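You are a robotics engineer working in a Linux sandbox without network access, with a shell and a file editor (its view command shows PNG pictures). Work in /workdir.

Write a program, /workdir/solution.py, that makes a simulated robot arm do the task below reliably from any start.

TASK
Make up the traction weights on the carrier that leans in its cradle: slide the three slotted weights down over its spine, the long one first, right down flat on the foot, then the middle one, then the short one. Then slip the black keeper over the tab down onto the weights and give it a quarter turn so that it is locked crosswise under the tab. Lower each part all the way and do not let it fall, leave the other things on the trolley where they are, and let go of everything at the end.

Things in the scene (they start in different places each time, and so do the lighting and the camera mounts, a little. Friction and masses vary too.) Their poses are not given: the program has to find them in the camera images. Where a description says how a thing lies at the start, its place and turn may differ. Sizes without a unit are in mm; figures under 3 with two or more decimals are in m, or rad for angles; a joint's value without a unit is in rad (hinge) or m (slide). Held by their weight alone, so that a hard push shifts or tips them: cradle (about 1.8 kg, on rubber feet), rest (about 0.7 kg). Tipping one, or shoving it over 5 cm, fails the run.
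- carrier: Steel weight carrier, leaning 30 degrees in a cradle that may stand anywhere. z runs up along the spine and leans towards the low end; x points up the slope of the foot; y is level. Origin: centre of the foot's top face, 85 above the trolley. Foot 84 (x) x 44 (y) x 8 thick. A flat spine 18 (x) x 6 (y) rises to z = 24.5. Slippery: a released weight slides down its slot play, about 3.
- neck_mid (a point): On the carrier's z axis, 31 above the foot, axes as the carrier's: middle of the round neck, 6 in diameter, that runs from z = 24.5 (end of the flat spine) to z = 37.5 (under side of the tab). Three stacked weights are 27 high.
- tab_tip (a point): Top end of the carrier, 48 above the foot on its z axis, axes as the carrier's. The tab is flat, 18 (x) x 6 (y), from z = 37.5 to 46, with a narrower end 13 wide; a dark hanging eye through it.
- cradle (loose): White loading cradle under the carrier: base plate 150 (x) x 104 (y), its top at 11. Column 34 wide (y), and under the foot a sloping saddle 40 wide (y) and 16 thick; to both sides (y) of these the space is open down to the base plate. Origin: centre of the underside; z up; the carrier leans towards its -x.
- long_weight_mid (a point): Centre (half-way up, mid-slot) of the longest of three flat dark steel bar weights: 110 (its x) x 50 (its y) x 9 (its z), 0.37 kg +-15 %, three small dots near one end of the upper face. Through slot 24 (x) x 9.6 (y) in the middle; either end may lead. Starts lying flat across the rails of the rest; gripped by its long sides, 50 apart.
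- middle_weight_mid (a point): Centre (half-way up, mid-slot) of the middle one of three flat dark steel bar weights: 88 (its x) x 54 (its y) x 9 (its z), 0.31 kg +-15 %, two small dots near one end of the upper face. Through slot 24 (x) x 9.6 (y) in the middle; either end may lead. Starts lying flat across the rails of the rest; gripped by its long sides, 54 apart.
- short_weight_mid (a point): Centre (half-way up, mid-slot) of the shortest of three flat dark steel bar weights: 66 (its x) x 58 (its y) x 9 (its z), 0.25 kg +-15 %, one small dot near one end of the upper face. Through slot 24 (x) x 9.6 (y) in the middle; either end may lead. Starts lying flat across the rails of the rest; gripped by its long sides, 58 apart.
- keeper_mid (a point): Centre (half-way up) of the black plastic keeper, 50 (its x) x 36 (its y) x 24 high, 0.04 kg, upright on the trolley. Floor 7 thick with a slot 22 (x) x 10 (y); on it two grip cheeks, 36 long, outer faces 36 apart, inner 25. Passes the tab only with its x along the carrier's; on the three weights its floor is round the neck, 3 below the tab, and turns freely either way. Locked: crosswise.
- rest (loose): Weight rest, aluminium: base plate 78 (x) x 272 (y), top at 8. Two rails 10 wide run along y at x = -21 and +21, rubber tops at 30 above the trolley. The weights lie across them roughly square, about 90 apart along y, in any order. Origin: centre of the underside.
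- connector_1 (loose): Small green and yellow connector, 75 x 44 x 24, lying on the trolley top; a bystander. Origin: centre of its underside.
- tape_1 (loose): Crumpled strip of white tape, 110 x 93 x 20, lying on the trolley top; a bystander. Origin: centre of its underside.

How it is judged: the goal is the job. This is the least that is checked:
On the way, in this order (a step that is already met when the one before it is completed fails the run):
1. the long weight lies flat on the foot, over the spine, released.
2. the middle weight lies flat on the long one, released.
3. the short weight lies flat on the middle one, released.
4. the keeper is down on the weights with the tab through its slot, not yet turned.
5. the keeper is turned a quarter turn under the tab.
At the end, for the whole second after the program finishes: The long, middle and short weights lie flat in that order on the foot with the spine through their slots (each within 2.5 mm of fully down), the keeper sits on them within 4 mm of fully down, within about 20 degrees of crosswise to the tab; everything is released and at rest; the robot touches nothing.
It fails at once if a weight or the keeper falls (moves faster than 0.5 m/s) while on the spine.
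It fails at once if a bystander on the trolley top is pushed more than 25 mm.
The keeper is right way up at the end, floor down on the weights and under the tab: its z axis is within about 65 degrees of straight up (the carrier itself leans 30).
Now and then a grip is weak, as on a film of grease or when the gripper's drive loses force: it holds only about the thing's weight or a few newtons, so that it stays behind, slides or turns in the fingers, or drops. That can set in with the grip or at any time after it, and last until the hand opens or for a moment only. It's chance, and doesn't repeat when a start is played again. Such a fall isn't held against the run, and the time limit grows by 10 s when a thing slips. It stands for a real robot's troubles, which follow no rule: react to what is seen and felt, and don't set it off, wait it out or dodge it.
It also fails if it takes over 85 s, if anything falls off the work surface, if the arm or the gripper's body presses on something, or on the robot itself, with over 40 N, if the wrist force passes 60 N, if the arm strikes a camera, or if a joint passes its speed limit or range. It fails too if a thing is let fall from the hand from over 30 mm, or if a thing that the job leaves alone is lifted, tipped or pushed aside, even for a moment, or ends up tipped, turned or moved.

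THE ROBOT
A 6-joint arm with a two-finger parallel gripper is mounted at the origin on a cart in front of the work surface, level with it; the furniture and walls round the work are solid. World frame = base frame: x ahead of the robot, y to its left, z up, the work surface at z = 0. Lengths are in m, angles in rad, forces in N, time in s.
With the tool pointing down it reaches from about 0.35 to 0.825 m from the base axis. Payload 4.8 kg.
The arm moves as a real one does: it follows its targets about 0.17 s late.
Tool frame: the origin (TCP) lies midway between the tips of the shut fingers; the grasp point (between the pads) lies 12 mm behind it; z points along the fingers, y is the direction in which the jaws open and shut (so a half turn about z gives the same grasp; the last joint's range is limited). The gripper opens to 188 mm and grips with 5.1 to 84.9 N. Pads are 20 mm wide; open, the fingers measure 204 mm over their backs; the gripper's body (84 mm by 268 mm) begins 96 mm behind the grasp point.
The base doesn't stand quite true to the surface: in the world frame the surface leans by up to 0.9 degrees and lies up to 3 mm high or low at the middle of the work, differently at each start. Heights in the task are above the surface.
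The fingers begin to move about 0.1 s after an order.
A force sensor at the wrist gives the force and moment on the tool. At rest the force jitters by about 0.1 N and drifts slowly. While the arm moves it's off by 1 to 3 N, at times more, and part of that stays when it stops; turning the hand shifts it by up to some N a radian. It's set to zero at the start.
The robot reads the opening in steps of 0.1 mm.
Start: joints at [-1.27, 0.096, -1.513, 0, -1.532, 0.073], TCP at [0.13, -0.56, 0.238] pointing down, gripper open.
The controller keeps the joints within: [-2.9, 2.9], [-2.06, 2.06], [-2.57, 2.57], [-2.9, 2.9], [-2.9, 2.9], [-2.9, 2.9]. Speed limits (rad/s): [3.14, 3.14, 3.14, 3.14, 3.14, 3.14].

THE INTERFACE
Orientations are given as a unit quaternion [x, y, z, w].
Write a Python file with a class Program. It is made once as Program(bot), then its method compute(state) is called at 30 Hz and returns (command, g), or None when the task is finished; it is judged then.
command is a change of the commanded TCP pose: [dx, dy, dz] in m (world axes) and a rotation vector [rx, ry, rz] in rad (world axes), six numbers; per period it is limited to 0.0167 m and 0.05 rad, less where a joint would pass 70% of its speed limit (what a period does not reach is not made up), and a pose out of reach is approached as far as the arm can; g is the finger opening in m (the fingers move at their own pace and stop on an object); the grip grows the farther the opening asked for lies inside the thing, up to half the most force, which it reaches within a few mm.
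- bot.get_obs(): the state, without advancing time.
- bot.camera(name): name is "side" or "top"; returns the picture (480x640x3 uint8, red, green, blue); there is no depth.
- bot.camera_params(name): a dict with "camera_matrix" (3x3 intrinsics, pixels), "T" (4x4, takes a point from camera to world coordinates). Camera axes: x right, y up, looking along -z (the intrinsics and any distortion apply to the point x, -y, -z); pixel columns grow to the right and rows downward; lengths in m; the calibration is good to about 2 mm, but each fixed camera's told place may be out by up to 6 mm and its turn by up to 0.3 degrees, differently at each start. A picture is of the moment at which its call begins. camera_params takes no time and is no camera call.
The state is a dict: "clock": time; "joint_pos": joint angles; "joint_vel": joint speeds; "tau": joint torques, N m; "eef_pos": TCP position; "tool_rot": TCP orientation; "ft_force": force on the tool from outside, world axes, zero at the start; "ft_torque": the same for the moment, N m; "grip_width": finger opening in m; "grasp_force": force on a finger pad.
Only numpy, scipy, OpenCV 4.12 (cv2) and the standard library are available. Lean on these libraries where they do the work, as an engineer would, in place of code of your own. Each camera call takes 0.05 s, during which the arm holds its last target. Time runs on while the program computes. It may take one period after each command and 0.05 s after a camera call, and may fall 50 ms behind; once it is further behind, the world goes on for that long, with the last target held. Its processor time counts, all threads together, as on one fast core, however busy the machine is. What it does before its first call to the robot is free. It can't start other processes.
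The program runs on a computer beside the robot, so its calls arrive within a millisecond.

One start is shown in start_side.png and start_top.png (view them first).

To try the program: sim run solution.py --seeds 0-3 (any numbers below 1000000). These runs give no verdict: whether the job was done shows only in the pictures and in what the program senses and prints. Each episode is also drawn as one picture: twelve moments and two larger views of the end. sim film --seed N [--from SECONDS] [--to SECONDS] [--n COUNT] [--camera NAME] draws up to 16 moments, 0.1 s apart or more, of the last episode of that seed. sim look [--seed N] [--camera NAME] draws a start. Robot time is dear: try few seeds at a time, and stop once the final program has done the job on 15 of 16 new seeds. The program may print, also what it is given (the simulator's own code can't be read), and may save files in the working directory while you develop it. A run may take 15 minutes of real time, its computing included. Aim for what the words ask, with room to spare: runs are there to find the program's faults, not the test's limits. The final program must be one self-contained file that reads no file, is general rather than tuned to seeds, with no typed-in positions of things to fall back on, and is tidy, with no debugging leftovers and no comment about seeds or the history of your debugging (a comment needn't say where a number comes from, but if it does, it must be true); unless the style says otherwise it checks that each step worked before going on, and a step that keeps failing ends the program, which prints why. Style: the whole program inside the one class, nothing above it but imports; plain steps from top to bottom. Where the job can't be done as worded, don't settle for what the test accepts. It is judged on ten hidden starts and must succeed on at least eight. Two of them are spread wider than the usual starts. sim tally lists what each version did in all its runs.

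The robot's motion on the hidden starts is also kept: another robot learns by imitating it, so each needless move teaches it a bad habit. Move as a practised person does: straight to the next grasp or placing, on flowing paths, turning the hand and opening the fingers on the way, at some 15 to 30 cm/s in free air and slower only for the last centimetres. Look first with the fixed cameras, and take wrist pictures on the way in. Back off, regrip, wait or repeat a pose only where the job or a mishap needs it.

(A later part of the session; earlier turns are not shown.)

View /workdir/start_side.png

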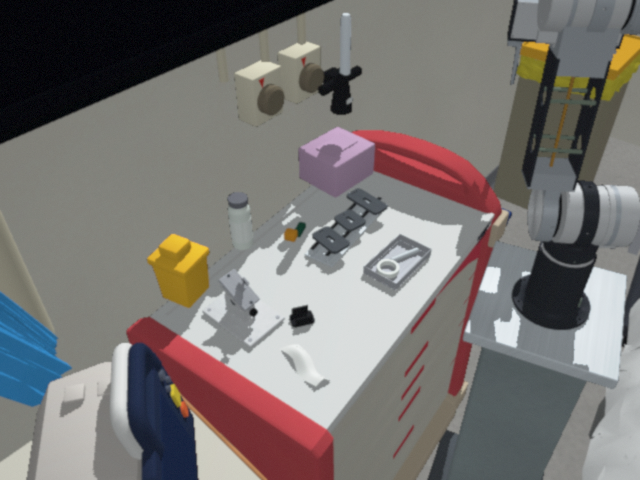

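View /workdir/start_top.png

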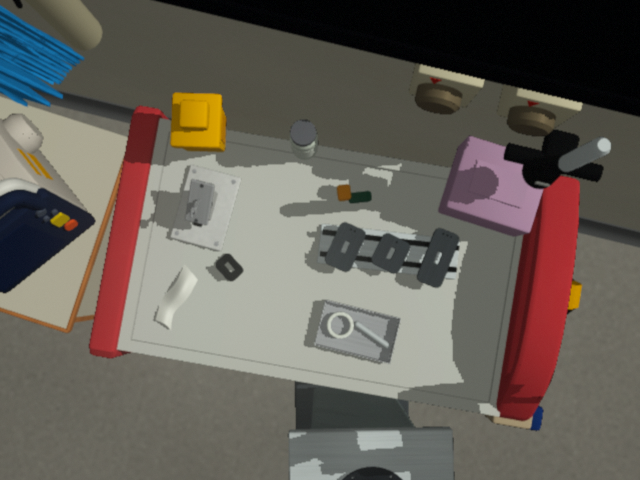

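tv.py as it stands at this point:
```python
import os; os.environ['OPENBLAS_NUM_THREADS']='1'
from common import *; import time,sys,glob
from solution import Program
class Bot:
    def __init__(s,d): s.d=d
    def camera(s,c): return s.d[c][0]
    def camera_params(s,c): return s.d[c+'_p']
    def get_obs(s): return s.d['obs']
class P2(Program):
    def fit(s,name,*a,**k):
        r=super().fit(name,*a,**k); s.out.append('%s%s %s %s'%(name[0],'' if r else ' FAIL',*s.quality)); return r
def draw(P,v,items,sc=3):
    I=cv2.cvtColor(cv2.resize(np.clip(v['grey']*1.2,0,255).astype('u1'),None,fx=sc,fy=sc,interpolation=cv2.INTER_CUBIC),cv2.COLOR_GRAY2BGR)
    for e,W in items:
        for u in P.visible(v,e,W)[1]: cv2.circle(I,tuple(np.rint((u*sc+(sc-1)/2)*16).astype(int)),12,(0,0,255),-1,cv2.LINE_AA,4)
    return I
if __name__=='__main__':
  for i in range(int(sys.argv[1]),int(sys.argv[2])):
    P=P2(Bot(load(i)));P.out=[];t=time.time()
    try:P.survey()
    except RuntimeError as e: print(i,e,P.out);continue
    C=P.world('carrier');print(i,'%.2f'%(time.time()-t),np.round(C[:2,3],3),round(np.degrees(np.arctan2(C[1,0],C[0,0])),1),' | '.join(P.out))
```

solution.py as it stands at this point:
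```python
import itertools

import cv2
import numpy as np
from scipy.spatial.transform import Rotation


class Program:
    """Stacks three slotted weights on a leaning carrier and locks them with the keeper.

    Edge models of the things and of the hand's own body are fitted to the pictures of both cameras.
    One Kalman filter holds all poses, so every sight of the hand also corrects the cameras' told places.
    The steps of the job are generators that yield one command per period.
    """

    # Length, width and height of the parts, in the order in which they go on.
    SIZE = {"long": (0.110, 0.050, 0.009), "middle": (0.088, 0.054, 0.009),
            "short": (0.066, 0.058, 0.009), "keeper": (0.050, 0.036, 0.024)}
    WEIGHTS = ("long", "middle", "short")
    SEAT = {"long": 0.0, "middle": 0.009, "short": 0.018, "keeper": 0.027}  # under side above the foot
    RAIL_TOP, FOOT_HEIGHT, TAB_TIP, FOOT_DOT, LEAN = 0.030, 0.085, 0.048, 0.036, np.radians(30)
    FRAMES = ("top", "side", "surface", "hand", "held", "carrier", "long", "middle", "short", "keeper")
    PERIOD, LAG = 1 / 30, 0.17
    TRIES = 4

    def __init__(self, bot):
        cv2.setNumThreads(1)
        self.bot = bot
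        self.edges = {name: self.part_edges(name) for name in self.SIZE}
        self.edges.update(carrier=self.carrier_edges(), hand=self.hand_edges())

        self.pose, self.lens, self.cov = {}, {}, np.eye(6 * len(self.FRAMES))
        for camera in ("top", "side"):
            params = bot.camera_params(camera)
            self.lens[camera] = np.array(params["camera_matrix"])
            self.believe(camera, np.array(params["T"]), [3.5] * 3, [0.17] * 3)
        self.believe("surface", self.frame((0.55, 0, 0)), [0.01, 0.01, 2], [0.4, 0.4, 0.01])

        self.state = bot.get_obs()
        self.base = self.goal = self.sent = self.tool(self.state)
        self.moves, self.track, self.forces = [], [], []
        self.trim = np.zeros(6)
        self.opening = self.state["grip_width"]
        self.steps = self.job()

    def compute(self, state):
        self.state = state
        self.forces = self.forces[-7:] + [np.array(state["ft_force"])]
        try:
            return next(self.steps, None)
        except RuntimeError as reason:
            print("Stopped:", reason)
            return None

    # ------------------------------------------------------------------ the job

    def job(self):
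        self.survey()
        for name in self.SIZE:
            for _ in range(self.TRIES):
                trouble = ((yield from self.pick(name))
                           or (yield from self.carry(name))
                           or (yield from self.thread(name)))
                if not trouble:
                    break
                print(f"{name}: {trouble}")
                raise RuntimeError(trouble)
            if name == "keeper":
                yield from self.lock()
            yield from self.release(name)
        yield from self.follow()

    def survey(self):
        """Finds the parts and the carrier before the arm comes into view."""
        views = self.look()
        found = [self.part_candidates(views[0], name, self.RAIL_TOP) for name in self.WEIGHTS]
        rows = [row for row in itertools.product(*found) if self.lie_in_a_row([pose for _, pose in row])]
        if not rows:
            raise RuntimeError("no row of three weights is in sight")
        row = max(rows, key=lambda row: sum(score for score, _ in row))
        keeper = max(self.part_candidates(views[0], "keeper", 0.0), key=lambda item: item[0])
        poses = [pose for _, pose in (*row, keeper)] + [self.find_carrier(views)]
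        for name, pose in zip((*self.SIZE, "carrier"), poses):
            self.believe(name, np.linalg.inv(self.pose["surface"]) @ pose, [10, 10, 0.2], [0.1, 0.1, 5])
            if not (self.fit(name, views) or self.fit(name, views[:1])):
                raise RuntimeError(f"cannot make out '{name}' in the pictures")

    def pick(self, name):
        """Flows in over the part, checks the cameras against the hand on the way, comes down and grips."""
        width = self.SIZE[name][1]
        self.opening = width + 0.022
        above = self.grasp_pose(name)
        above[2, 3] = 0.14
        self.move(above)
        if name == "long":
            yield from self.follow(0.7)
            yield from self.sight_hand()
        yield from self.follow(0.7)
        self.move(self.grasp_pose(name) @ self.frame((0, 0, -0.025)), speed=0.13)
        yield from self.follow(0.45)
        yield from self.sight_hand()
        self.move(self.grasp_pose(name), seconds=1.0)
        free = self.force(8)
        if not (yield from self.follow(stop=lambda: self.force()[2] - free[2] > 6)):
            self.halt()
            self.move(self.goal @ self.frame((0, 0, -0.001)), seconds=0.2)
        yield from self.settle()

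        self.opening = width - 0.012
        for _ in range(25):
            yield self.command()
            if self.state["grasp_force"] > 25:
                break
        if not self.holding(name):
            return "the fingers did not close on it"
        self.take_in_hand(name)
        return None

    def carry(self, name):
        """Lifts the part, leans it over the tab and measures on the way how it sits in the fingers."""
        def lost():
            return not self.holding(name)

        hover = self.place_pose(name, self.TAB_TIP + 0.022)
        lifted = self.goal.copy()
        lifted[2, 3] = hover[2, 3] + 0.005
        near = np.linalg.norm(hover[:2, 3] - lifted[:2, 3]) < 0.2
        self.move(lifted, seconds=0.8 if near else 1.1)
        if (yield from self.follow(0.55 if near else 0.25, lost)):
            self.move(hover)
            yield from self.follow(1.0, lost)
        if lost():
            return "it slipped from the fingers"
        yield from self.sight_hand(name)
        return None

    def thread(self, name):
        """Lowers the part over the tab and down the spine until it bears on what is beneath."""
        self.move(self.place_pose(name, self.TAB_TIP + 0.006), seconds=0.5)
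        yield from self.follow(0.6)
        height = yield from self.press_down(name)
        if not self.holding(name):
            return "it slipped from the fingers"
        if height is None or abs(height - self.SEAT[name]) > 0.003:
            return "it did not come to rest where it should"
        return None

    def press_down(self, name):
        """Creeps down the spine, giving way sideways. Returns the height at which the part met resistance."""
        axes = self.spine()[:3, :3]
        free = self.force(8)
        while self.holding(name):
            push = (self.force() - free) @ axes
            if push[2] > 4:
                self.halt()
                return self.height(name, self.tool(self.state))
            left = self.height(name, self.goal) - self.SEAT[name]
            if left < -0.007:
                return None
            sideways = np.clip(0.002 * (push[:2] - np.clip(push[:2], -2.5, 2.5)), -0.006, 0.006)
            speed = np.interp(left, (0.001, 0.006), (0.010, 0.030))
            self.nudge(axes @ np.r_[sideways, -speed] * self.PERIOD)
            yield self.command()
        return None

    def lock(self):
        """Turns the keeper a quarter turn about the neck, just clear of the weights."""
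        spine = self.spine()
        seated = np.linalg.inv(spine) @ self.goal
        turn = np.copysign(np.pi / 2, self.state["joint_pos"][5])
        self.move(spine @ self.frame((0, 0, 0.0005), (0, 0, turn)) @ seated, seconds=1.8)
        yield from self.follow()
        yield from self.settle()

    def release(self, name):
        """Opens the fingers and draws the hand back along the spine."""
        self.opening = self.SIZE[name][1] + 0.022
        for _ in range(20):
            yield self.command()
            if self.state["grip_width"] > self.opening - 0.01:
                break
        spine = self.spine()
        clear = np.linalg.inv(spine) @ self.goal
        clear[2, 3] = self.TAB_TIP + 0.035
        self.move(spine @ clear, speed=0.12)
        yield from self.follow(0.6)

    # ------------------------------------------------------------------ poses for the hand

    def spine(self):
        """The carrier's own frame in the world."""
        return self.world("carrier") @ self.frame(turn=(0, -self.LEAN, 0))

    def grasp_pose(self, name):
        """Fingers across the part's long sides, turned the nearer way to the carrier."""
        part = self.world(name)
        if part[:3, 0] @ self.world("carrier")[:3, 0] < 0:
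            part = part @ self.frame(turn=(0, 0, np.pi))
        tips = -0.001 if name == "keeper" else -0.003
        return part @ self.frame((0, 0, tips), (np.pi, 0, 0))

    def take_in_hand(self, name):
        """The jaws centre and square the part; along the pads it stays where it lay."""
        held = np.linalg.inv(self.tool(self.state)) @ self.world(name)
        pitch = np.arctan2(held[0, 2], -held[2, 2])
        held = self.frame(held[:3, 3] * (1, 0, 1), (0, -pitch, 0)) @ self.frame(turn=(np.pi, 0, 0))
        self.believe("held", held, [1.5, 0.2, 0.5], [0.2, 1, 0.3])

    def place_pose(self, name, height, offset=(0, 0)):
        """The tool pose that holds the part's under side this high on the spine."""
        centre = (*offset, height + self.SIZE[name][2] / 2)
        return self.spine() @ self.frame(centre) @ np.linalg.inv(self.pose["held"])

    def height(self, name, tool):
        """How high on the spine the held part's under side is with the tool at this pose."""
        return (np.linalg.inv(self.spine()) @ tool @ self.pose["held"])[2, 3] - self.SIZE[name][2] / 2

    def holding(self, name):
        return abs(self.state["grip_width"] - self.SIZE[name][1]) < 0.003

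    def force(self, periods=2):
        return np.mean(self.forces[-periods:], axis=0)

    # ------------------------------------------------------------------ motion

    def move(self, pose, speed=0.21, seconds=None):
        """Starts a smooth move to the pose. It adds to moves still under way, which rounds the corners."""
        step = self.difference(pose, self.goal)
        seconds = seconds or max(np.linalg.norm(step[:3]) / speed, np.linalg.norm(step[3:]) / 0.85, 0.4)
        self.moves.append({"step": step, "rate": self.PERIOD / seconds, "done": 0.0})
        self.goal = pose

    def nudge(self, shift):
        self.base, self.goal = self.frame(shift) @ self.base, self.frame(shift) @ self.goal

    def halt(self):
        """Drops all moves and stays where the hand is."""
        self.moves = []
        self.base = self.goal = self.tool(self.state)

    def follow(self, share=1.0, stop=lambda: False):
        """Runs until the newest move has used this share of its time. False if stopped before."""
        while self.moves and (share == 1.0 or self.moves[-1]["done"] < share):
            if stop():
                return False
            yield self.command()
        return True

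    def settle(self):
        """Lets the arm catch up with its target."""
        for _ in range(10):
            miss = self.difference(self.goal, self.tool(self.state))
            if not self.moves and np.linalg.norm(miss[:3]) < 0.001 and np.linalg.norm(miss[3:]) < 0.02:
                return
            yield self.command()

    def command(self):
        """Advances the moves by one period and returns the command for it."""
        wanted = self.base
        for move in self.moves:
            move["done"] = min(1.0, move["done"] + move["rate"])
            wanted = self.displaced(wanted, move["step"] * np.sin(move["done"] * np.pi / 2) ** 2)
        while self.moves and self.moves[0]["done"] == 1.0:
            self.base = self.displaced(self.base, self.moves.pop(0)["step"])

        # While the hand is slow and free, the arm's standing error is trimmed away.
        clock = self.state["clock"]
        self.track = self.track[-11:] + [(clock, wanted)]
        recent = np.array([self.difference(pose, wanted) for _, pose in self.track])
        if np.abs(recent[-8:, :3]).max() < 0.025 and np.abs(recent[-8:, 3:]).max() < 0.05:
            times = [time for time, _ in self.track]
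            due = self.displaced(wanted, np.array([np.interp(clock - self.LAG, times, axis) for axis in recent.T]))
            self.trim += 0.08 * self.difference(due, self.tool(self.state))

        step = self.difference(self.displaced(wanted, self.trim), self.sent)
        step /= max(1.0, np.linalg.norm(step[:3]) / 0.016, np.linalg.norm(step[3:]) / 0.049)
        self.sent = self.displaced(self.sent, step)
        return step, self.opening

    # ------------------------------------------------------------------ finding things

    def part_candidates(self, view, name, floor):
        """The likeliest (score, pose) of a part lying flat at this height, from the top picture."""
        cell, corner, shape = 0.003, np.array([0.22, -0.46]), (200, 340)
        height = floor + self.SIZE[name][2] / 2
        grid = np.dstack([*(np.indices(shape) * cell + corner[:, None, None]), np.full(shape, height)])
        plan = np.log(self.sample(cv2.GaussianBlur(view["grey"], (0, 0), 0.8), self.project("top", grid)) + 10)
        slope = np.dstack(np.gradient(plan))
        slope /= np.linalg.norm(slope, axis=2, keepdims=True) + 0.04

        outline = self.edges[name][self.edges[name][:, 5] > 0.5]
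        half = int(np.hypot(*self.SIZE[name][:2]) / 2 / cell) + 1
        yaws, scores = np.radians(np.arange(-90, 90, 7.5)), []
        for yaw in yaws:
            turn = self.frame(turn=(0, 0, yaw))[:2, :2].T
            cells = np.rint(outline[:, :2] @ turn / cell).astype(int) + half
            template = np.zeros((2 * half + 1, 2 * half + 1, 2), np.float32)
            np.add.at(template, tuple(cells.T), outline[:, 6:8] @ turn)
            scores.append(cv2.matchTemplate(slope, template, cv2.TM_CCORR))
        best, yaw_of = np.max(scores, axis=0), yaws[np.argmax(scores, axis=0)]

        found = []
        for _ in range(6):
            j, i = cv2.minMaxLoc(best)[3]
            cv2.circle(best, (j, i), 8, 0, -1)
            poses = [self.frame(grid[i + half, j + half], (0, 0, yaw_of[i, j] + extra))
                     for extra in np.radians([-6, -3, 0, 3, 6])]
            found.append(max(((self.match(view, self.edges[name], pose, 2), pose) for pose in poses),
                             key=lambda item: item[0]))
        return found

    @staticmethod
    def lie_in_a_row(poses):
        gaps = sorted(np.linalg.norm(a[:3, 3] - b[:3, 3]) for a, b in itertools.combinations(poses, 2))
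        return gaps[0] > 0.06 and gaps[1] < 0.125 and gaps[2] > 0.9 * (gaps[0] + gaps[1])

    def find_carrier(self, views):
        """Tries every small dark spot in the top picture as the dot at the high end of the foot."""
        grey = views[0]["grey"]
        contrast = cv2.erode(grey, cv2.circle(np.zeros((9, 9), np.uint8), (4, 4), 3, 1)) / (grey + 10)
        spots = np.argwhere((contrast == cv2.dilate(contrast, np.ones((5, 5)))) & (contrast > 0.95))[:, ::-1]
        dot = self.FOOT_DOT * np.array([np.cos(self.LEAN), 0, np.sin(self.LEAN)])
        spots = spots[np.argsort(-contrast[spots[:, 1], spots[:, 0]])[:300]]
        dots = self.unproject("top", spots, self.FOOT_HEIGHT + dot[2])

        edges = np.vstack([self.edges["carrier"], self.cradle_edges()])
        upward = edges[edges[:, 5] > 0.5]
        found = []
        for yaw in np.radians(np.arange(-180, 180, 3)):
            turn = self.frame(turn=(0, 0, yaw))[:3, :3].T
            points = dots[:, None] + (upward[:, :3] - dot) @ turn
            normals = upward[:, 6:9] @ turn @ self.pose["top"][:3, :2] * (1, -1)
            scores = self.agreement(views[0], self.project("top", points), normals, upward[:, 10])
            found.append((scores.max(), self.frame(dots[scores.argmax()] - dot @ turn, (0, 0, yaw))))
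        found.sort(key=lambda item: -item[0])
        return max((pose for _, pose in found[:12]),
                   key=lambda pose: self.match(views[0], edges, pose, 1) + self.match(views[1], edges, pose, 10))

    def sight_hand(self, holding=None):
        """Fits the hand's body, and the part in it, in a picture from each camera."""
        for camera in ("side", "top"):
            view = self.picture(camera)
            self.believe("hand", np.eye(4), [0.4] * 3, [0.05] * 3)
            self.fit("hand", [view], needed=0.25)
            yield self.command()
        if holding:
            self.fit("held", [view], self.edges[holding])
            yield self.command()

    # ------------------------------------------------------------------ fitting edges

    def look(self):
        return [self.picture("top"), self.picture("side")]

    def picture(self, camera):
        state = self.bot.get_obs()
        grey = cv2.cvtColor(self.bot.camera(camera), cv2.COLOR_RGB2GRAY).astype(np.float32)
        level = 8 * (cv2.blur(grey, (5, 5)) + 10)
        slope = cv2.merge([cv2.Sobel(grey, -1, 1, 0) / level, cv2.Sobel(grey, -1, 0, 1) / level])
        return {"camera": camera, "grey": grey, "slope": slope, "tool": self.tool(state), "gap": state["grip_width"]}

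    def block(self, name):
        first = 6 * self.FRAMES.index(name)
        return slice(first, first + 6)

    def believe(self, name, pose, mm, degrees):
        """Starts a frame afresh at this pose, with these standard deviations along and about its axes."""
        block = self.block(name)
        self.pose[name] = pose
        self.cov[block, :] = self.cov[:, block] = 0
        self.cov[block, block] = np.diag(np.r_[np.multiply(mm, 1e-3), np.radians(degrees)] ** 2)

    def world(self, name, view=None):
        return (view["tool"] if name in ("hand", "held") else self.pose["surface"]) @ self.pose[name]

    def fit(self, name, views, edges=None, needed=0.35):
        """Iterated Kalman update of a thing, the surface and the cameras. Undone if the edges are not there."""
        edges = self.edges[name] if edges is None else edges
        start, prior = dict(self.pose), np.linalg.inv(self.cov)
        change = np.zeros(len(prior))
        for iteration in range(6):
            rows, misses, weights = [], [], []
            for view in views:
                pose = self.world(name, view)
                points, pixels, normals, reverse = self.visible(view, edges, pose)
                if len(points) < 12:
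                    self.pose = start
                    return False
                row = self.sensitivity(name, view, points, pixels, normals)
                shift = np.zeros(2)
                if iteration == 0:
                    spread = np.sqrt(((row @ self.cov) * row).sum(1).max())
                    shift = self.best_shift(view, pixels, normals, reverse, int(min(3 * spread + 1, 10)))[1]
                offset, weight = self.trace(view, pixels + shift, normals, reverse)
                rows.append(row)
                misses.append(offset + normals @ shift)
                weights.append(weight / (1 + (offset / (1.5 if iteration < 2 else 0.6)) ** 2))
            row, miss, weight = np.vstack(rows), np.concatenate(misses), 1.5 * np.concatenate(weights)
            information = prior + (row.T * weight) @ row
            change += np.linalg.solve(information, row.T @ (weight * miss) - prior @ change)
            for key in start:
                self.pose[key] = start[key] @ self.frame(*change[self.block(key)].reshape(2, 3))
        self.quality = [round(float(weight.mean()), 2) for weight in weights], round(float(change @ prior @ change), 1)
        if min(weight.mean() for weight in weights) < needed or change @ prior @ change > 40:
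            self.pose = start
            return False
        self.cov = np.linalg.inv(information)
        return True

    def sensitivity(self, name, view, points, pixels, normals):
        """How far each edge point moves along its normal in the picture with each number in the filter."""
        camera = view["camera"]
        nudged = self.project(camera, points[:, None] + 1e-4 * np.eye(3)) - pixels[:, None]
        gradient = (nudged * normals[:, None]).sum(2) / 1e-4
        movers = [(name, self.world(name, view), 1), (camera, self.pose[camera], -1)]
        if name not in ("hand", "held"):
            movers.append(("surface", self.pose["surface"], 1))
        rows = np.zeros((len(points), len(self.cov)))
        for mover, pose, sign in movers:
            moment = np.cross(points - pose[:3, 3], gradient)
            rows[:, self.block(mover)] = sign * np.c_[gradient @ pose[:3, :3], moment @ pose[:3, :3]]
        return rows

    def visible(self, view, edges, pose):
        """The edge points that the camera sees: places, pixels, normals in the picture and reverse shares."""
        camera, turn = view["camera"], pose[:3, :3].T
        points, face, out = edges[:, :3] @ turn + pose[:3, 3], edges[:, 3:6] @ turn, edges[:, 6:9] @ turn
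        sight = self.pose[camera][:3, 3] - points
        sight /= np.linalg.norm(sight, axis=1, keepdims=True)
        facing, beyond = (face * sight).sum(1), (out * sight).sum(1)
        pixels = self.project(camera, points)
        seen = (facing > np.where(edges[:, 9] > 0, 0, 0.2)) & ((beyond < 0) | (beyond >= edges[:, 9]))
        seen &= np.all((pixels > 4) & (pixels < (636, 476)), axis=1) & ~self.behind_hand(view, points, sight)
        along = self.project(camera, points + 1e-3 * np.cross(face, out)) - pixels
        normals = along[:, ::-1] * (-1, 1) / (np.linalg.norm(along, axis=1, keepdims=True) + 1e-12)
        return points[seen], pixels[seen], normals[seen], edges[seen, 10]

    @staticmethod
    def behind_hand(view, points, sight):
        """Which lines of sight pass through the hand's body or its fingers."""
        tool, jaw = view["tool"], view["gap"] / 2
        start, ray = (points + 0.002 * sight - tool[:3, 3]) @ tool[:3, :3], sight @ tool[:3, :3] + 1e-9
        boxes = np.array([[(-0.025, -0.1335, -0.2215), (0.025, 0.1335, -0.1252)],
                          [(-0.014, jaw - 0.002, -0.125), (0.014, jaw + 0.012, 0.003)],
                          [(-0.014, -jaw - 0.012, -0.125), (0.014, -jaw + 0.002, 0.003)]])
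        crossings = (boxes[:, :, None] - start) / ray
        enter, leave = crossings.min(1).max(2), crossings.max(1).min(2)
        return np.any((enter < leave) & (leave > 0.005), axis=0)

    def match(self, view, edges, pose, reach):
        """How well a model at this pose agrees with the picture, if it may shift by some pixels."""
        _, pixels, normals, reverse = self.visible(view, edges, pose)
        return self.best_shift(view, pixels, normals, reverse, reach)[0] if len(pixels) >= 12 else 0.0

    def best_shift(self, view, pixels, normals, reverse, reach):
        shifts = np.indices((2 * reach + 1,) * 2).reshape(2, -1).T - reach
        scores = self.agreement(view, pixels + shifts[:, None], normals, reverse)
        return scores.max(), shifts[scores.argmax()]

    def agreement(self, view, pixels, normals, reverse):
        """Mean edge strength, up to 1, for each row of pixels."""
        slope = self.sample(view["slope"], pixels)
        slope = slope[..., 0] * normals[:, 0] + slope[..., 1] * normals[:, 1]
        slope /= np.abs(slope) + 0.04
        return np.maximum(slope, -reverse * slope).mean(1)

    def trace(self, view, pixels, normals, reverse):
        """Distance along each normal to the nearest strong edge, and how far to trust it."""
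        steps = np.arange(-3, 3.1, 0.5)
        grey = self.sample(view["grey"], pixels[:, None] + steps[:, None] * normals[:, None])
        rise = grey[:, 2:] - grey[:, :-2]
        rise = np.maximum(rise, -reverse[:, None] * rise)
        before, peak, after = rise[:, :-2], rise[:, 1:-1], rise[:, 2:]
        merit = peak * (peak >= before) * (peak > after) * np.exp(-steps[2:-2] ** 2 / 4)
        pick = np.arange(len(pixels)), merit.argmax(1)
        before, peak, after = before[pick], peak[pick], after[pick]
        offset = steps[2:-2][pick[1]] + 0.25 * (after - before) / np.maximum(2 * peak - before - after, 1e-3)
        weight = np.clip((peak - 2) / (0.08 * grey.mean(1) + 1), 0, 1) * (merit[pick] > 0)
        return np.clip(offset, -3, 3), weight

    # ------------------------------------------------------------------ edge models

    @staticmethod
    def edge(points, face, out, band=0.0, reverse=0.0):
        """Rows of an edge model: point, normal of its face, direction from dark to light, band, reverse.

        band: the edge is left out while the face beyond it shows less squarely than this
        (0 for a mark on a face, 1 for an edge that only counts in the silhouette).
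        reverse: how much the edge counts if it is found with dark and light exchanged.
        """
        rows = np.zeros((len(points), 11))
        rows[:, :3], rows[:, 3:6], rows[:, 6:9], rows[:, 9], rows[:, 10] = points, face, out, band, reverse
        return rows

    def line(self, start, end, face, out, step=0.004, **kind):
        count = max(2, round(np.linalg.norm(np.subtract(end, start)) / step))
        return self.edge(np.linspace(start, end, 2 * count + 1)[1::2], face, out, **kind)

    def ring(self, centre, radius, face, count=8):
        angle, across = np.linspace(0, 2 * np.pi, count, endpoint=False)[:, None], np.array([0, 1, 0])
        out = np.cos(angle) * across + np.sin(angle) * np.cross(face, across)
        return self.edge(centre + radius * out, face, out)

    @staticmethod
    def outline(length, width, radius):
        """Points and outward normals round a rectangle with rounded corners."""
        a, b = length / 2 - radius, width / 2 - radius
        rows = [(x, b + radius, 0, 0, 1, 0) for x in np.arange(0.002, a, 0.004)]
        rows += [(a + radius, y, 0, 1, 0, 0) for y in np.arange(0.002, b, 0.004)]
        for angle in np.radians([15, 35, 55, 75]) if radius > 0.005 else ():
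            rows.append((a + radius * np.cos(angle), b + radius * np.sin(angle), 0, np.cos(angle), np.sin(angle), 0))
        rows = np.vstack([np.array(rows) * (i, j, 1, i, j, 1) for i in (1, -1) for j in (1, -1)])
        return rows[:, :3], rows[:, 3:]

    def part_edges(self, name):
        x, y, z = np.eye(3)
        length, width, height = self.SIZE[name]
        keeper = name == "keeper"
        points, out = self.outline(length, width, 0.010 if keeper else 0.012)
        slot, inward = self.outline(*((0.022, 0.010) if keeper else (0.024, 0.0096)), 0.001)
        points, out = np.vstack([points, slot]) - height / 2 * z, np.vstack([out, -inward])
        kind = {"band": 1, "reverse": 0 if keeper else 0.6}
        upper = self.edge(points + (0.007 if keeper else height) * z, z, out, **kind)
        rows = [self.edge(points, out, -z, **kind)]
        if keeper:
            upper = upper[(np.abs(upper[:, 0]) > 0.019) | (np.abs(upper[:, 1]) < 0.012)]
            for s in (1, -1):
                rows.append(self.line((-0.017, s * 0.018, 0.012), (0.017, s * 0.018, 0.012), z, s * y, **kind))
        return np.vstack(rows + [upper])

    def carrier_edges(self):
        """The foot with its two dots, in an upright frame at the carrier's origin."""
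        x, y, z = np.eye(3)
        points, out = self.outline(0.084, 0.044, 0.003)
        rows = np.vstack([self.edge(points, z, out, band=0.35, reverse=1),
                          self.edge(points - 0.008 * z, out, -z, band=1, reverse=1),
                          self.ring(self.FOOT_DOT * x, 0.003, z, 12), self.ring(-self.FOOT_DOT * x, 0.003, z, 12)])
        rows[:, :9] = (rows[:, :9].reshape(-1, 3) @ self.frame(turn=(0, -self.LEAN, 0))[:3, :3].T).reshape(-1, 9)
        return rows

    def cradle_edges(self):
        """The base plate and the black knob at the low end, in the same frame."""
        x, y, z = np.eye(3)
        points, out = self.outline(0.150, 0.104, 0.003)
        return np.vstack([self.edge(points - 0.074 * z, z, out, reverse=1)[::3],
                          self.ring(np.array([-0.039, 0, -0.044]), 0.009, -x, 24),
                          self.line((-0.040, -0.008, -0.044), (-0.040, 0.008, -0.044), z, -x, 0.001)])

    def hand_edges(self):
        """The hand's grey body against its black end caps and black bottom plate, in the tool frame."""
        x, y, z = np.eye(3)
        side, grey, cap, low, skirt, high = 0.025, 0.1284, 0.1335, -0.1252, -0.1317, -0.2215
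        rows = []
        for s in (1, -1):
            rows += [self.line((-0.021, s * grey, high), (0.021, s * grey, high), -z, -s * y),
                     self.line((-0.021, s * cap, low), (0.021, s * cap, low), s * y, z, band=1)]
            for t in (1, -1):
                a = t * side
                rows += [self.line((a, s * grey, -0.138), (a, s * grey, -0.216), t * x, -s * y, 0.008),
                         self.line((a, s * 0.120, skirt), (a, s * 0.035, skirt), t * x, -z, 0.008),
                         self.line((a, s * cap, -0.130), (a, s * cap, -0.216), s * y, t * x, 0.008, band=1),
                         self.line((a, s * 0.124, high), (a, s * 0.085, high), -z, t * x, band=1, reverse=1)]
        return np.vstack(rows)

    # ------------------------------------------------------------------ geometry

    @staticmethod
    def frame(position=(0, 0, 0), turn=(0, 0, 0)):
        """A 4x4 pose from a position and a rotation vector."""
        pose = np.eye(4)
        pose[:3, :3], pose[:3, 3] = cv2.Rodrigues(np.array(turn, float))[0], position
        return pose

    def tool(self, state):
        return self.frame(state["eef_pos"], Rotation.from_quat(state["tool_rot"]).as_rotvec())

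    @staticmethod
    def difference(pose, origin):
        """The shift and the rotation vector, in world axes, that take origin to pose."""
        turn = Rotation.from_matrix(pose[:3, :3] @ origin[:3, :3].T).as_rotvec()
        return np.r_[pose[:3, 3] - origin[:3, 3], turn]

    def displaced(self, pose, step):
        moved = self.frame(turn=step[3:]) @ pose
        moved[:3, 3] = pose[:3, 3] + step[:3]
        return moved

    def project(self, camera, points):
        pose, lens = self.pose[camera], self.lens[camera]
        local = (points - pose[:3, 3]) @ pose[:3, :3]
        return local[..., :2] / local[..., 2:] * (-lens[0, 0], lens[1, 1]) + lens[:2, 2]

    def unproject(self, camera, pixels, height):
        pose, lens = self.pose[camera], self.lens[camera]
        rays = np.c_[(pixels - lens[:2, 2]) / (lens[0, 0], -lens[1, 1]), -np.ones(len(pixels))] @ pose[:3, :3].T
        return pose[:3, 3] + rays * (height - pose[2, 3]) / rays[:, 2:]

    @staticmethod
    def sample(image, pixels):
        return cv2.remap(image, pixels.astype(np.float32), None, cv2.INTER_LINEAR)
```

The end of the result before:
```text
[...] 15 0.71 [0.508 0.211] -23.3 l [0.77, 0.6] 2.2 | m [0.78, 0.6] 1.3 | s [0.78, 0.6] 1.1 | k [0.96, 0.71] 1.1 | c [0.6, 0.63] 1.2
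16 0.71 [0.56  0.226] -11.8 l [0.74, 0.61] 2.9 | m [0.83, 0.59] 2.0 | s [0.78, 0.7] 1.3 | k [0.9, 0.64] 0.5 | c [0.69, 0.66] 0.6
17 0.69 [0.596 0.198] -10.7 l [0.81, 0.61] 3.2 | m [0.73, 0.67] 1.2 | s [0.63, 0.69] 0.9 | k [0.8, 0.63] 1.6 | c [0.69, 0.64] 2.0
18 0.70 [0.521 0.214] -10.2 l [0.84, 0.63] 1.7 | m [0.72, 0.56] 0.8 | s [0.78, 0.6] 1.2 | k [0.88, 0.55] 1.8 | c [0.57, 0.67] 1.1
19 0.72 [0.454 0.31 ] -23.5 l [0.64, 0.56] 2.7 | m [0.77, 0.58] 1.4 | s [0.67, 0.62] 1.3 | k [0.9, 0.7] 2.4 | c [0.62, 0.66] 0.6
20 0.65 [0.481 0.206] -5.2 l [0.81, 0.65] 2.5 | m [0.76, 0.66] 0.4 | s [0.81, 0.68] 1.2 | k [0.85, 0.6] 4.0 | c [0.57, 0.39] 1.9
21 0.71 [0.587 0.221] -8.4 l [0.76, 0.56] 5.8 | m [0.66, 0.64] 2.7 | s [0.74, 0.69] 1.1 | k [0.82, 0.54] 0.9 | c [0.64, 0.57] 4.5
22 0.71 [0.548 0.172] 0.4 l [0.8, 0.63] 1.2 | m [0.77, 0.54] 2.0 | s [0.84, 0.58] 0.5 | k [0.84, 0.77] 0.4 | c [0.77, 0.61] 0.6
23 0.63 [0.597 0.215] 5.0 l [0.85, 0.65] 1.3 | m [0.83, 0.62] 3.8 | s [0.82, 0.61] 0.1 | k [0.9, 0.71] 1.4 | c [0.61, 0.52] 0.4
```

```bash
cd /workdir; cat > tv3.py <<'E'
from tv import *
o=[];seeds=[int(a) for a in sys.argv[1:]]
for i in seeds:
    P=P2(Bot(load(i)));P.out=[];P.survey();v=P.look();W=P.world('carrier')
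    for k in(0,1):
        I=draw(P,v[k],[(P.edges['carrier'],W)],7);u,w=(P.project(v[k]['camera'],W[:3,3])*7).astype(int);o.append(I[w-220:w+220,u-160:u+160])
cv2.imwrite('z1.png',cv2.vconcat([cv2.hconcat(o[i:i+6]) for i in range(0,len(o),6)]))
E
python3 tv3.py 11 21 3 20 23 12 9 10 17 2 6 15
```

View /workdir/z1.png

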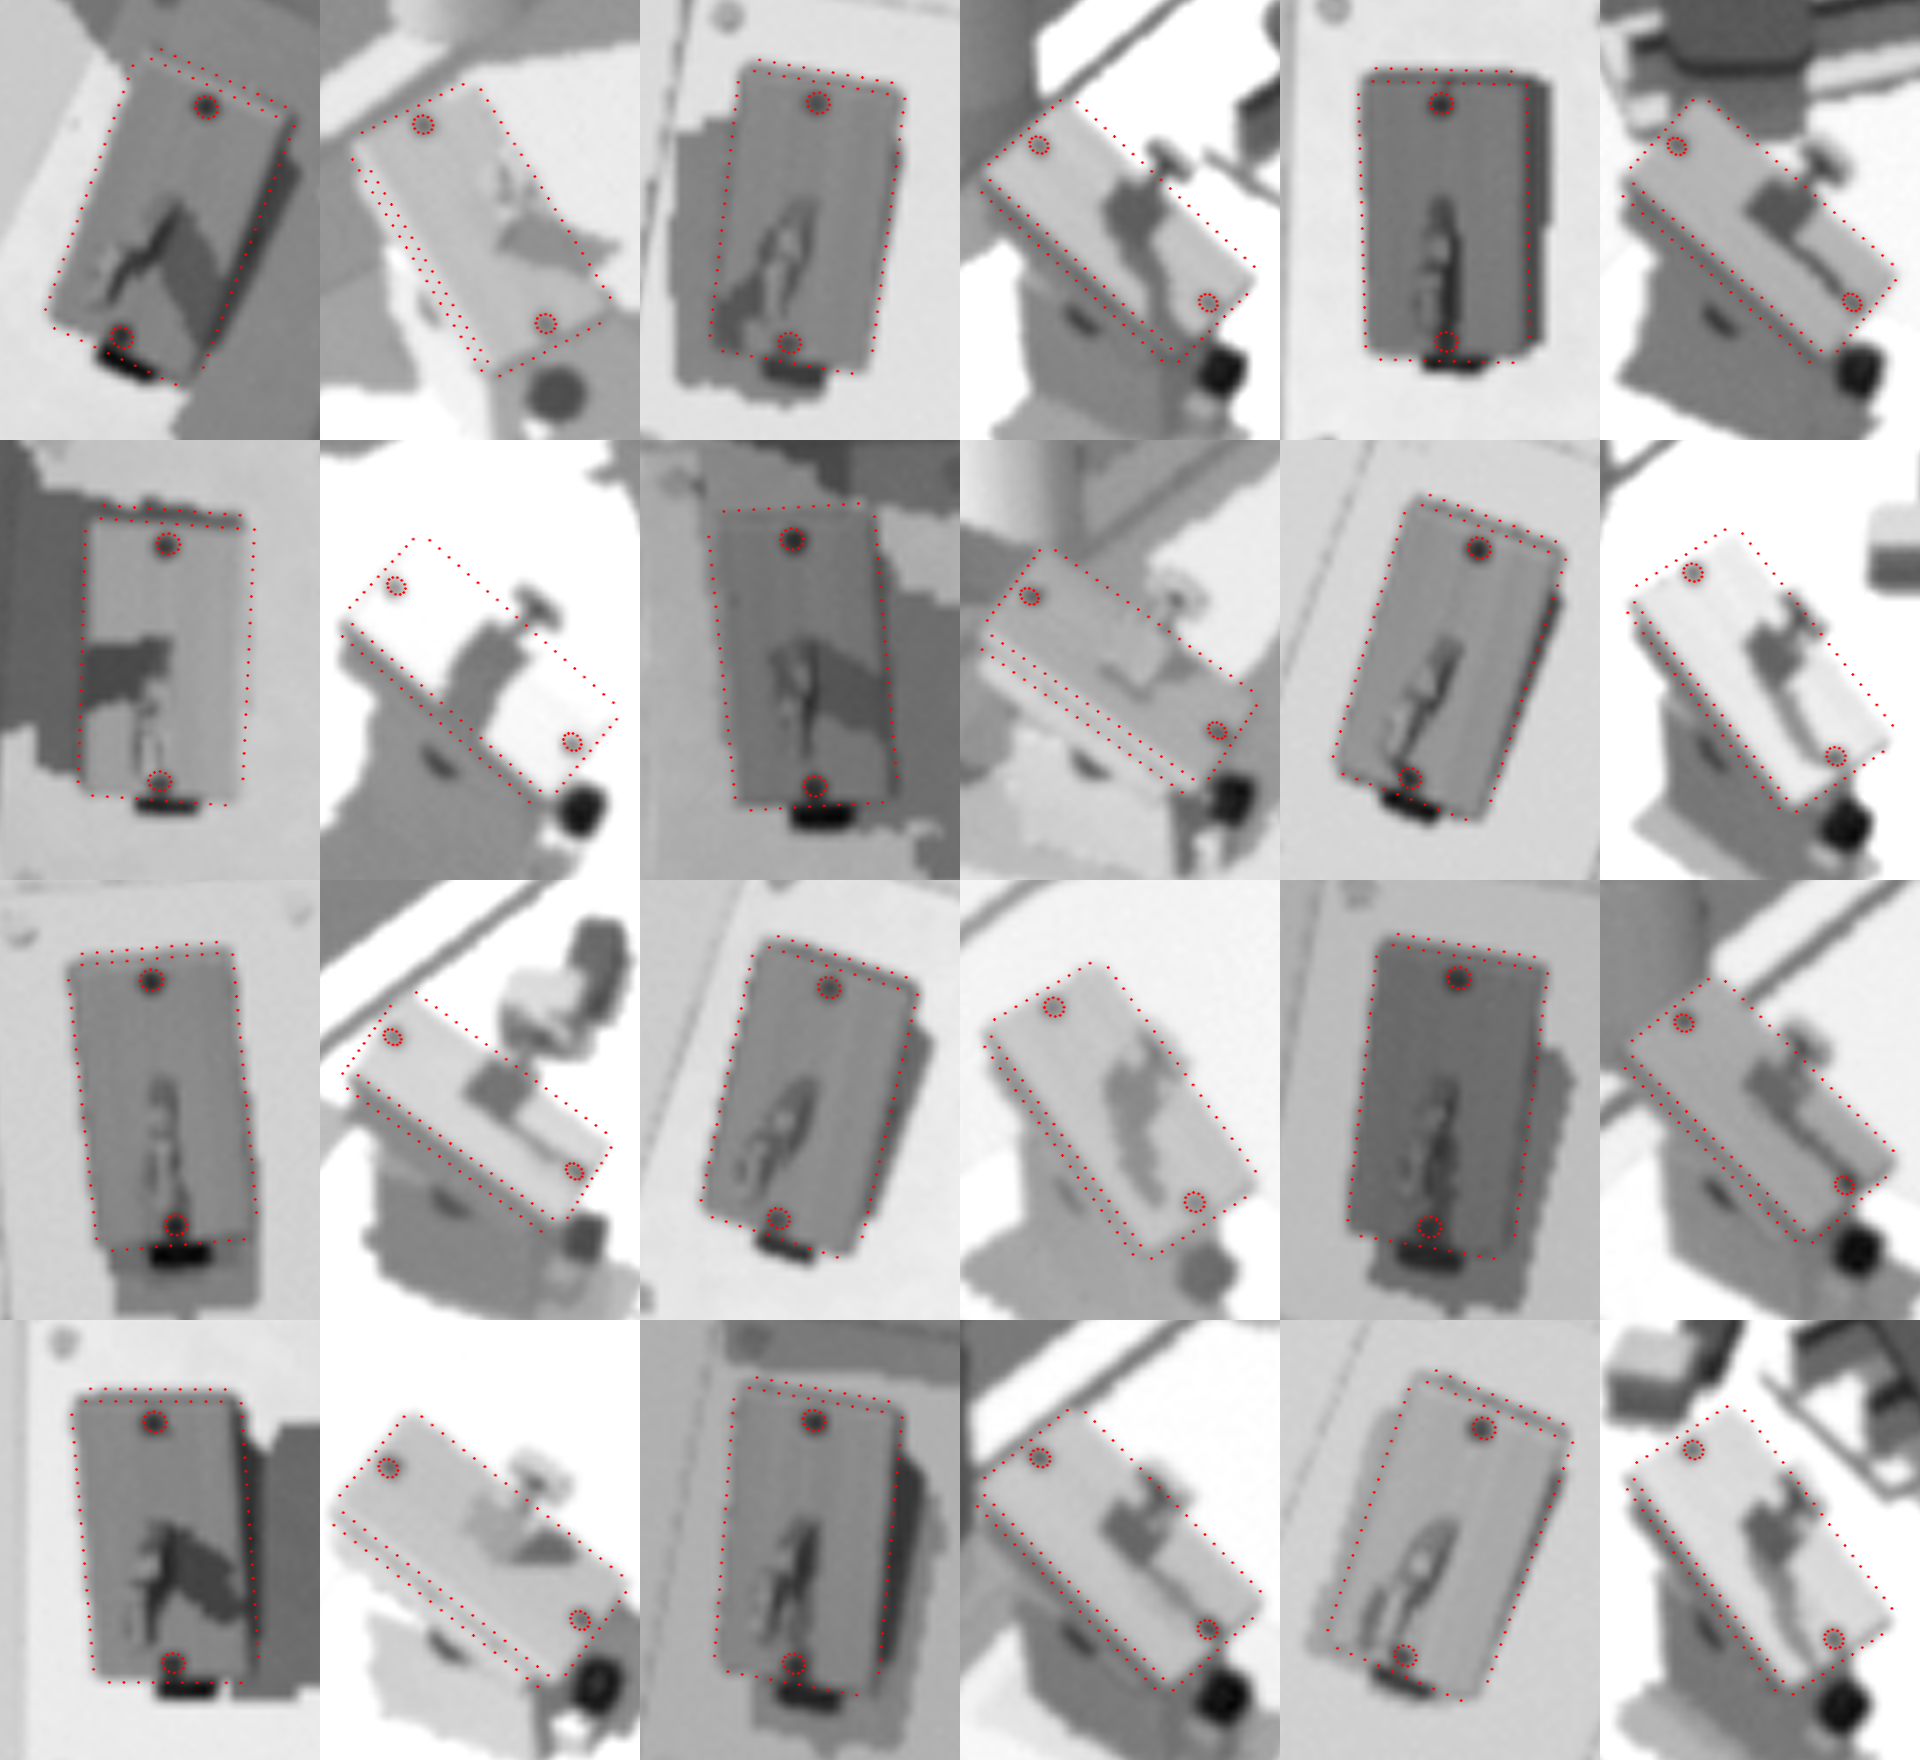

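```bash
cd /workdir; cat > wrap.txt <<'E'


import pickle, time
Base = Program
class Program(Base):
    def __init__(s, bot):
        s.L=[]; s.V=[]; s.phase=''; s.F=[]
        super().__init__(bot)
    def say(s,*a): print('%.2f'%s.state['clock'],*a)
    def fit(s,name,views,*a,**k):
        r=super().fit(name,views,*a,**k)
        x=''
        if name=='held': x=np.round(s.difference(s.pose['held'],s.frame(turn=(np.pi,0,0)))*[1e3,1e3,1e3,57,57,57],1)
        if name=='hand': x=np.round(s.spine()[:3,3]*1e3,1)
        s.F.append((s.state['clock'],name,r,getattr(s,'quality',None)))
        if not r or VERB: s.say('  fit',name,views[0]['camera'],r,getattr(s,'quality',None),x)
        return r
    def picture(s,c):
        v=super().picture(c); s.V.append((s.state['clock'],s.phase,c,v['grey'].astype('u1'),v['tool'],v['gap'],dict(s.pose),s.cov.copy())); return v
    def compute(s,st):
        t=time.process_time()
        try: r=super().compute(st)
        except Exception:
            import traceback; print(traceback.format_exc()); r=None
        s.L.append((st,s.phase,s.track[-1][1] if s.track else None,s.trim.copy(),s.opening,time.process_time()-t,s.spine() if 'carrier' in s.pose else None,s.pose.get('held')))
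        if r is None:
            s.phase='end'; s.look()
            n='data/r_%d.pkl'%time.time_ns(); pickle.dump((s.L,s.V,s.lens,s.F),open(n,'wb')); print(n)
        return r
def _w(n):
    f=getattr(Base,n)
    def g(s,*a,**k):
        old=s.phase; s.phase=n+' '+' '.join(x for x in a if isinstance(x,str)); ph=s.phase
        r=yield from f(s,*a,**k)
        if n=='press_down':
            P=np.linalg.inv(s.spine())@s.tool(s.state)@s.pose['held']
            s.say(ph,'->',r if not isinstance(r,float) else '%.1f'%((r-s.SEAT[a[0]])*1e3),'xy',np.round(P[:2,3]*1e3,1),'F',np.round(s.force()@s.spine()[:3,:3],1))
        elif r is not None or VERB: s.say(ph,'->',r,'w %.1f f %.1f'%(s.state['grip_width']*1e3,s.state['grasp_force']))
        s.phase=old
        return r
    setattr(Program,n,g)
for _n in ('pick','carry','thread','press_down','lock','release','recover','set_down','check'):
    if hasattr(Base,_n): _w(_n)
E
cat > run.sh <<'E'
#!/bin/bash
(cat solution.py wrap.txt; echo "VERB=${2:-0}"; [ -n "$3" ] && cat $3) > dev.py
sim run dev.py --seeds $1 > run.log; cat run.log >> all.log; grep -v -e 'data/r_' -e 'printed:' run.log
python3 - <<'F'
import re,os
t=open('run.log').read()
for b in re.split(r'(?m)^(?=seed \d+: )',t):
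    m=re.match(r'seed (\d+):.*?(data/r_\d+.pkl)',b,re.S)
    if m: os.rename(m[2],'data/r%s.pkl'%m[1])
F
E
chmod +x run.sh; ./run.sh 0 1
```

```text
seed 0: ran (15.35 s, 0.78 s of it while the program computed)
  peaks (forces smoothed over 0.04 s; joint_speed as a share of its limit): {'wrist_N': 12.92, 'joint_speed': 0.39}
    0.00   fit long top True ([0.89, 0.61], 4.5) 
    0.00   fit middle top True ([0.87, 0.57], 1.1) 
    0.00   fit short top True ([0.7, 0.56], 1.5) 
    0.00   fit keeper top True ([0.82, 0.57], 1.7) 
    0.00   fit carrier top True ([0.65, 0.68], 1.3) 
    2.65   fit hand side True ([0.85], 1.9) [508.9 221.2  84.9]
    2.73   fit hand top True ([0.66], 3.6) [507.5 223.4  86.1]
    3.12   fit hand side True ([0.84], 0.7) [507.1 223.2  86.4]
    3.20   fit hand top True ([0.82], 1.3) [507.1 223.1  86.2]
    4.88 pick long -> None w 49.5 f 48.1
    7.08   fit hand side True ([0.6], 0.7) [507.1 223.1  86.4]
    7.17   fit hand top True ([0.75], 1.4) [507.  223.4  86.6]
    7.25   fit held top True ([0.76], 3.5) [-2.   0.1 -2.   0.   0.3  0. ]
    7.28 carry long -> None w 49.6 f 42.4
    9.75 press_down long -> -0.8 xy [0.2 0.3] F [-2.9 -1.6  1.1]
    9.75 thread long -> None w 49.6 f 42.4
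    10.38 release long -> None w 72.0 f 0.0
    11.75   fit hand side True ([0.88], 0.6) [507.  223.8  87.2]
    11.83   fit hand top True ([0.53], 0.2) [507.  223.8  87.3]
    13.55 pick middle -> None w 53.6 f 42.5
    13.95 carry middle -> it slipped from the fingers w 46.8 f 0.0
    middle: it slipped from the fingers
    Stopped: it slipped from the fingers
seed 0 drawn, picture: /workdir/pics/film_29_0.png
1 run
```

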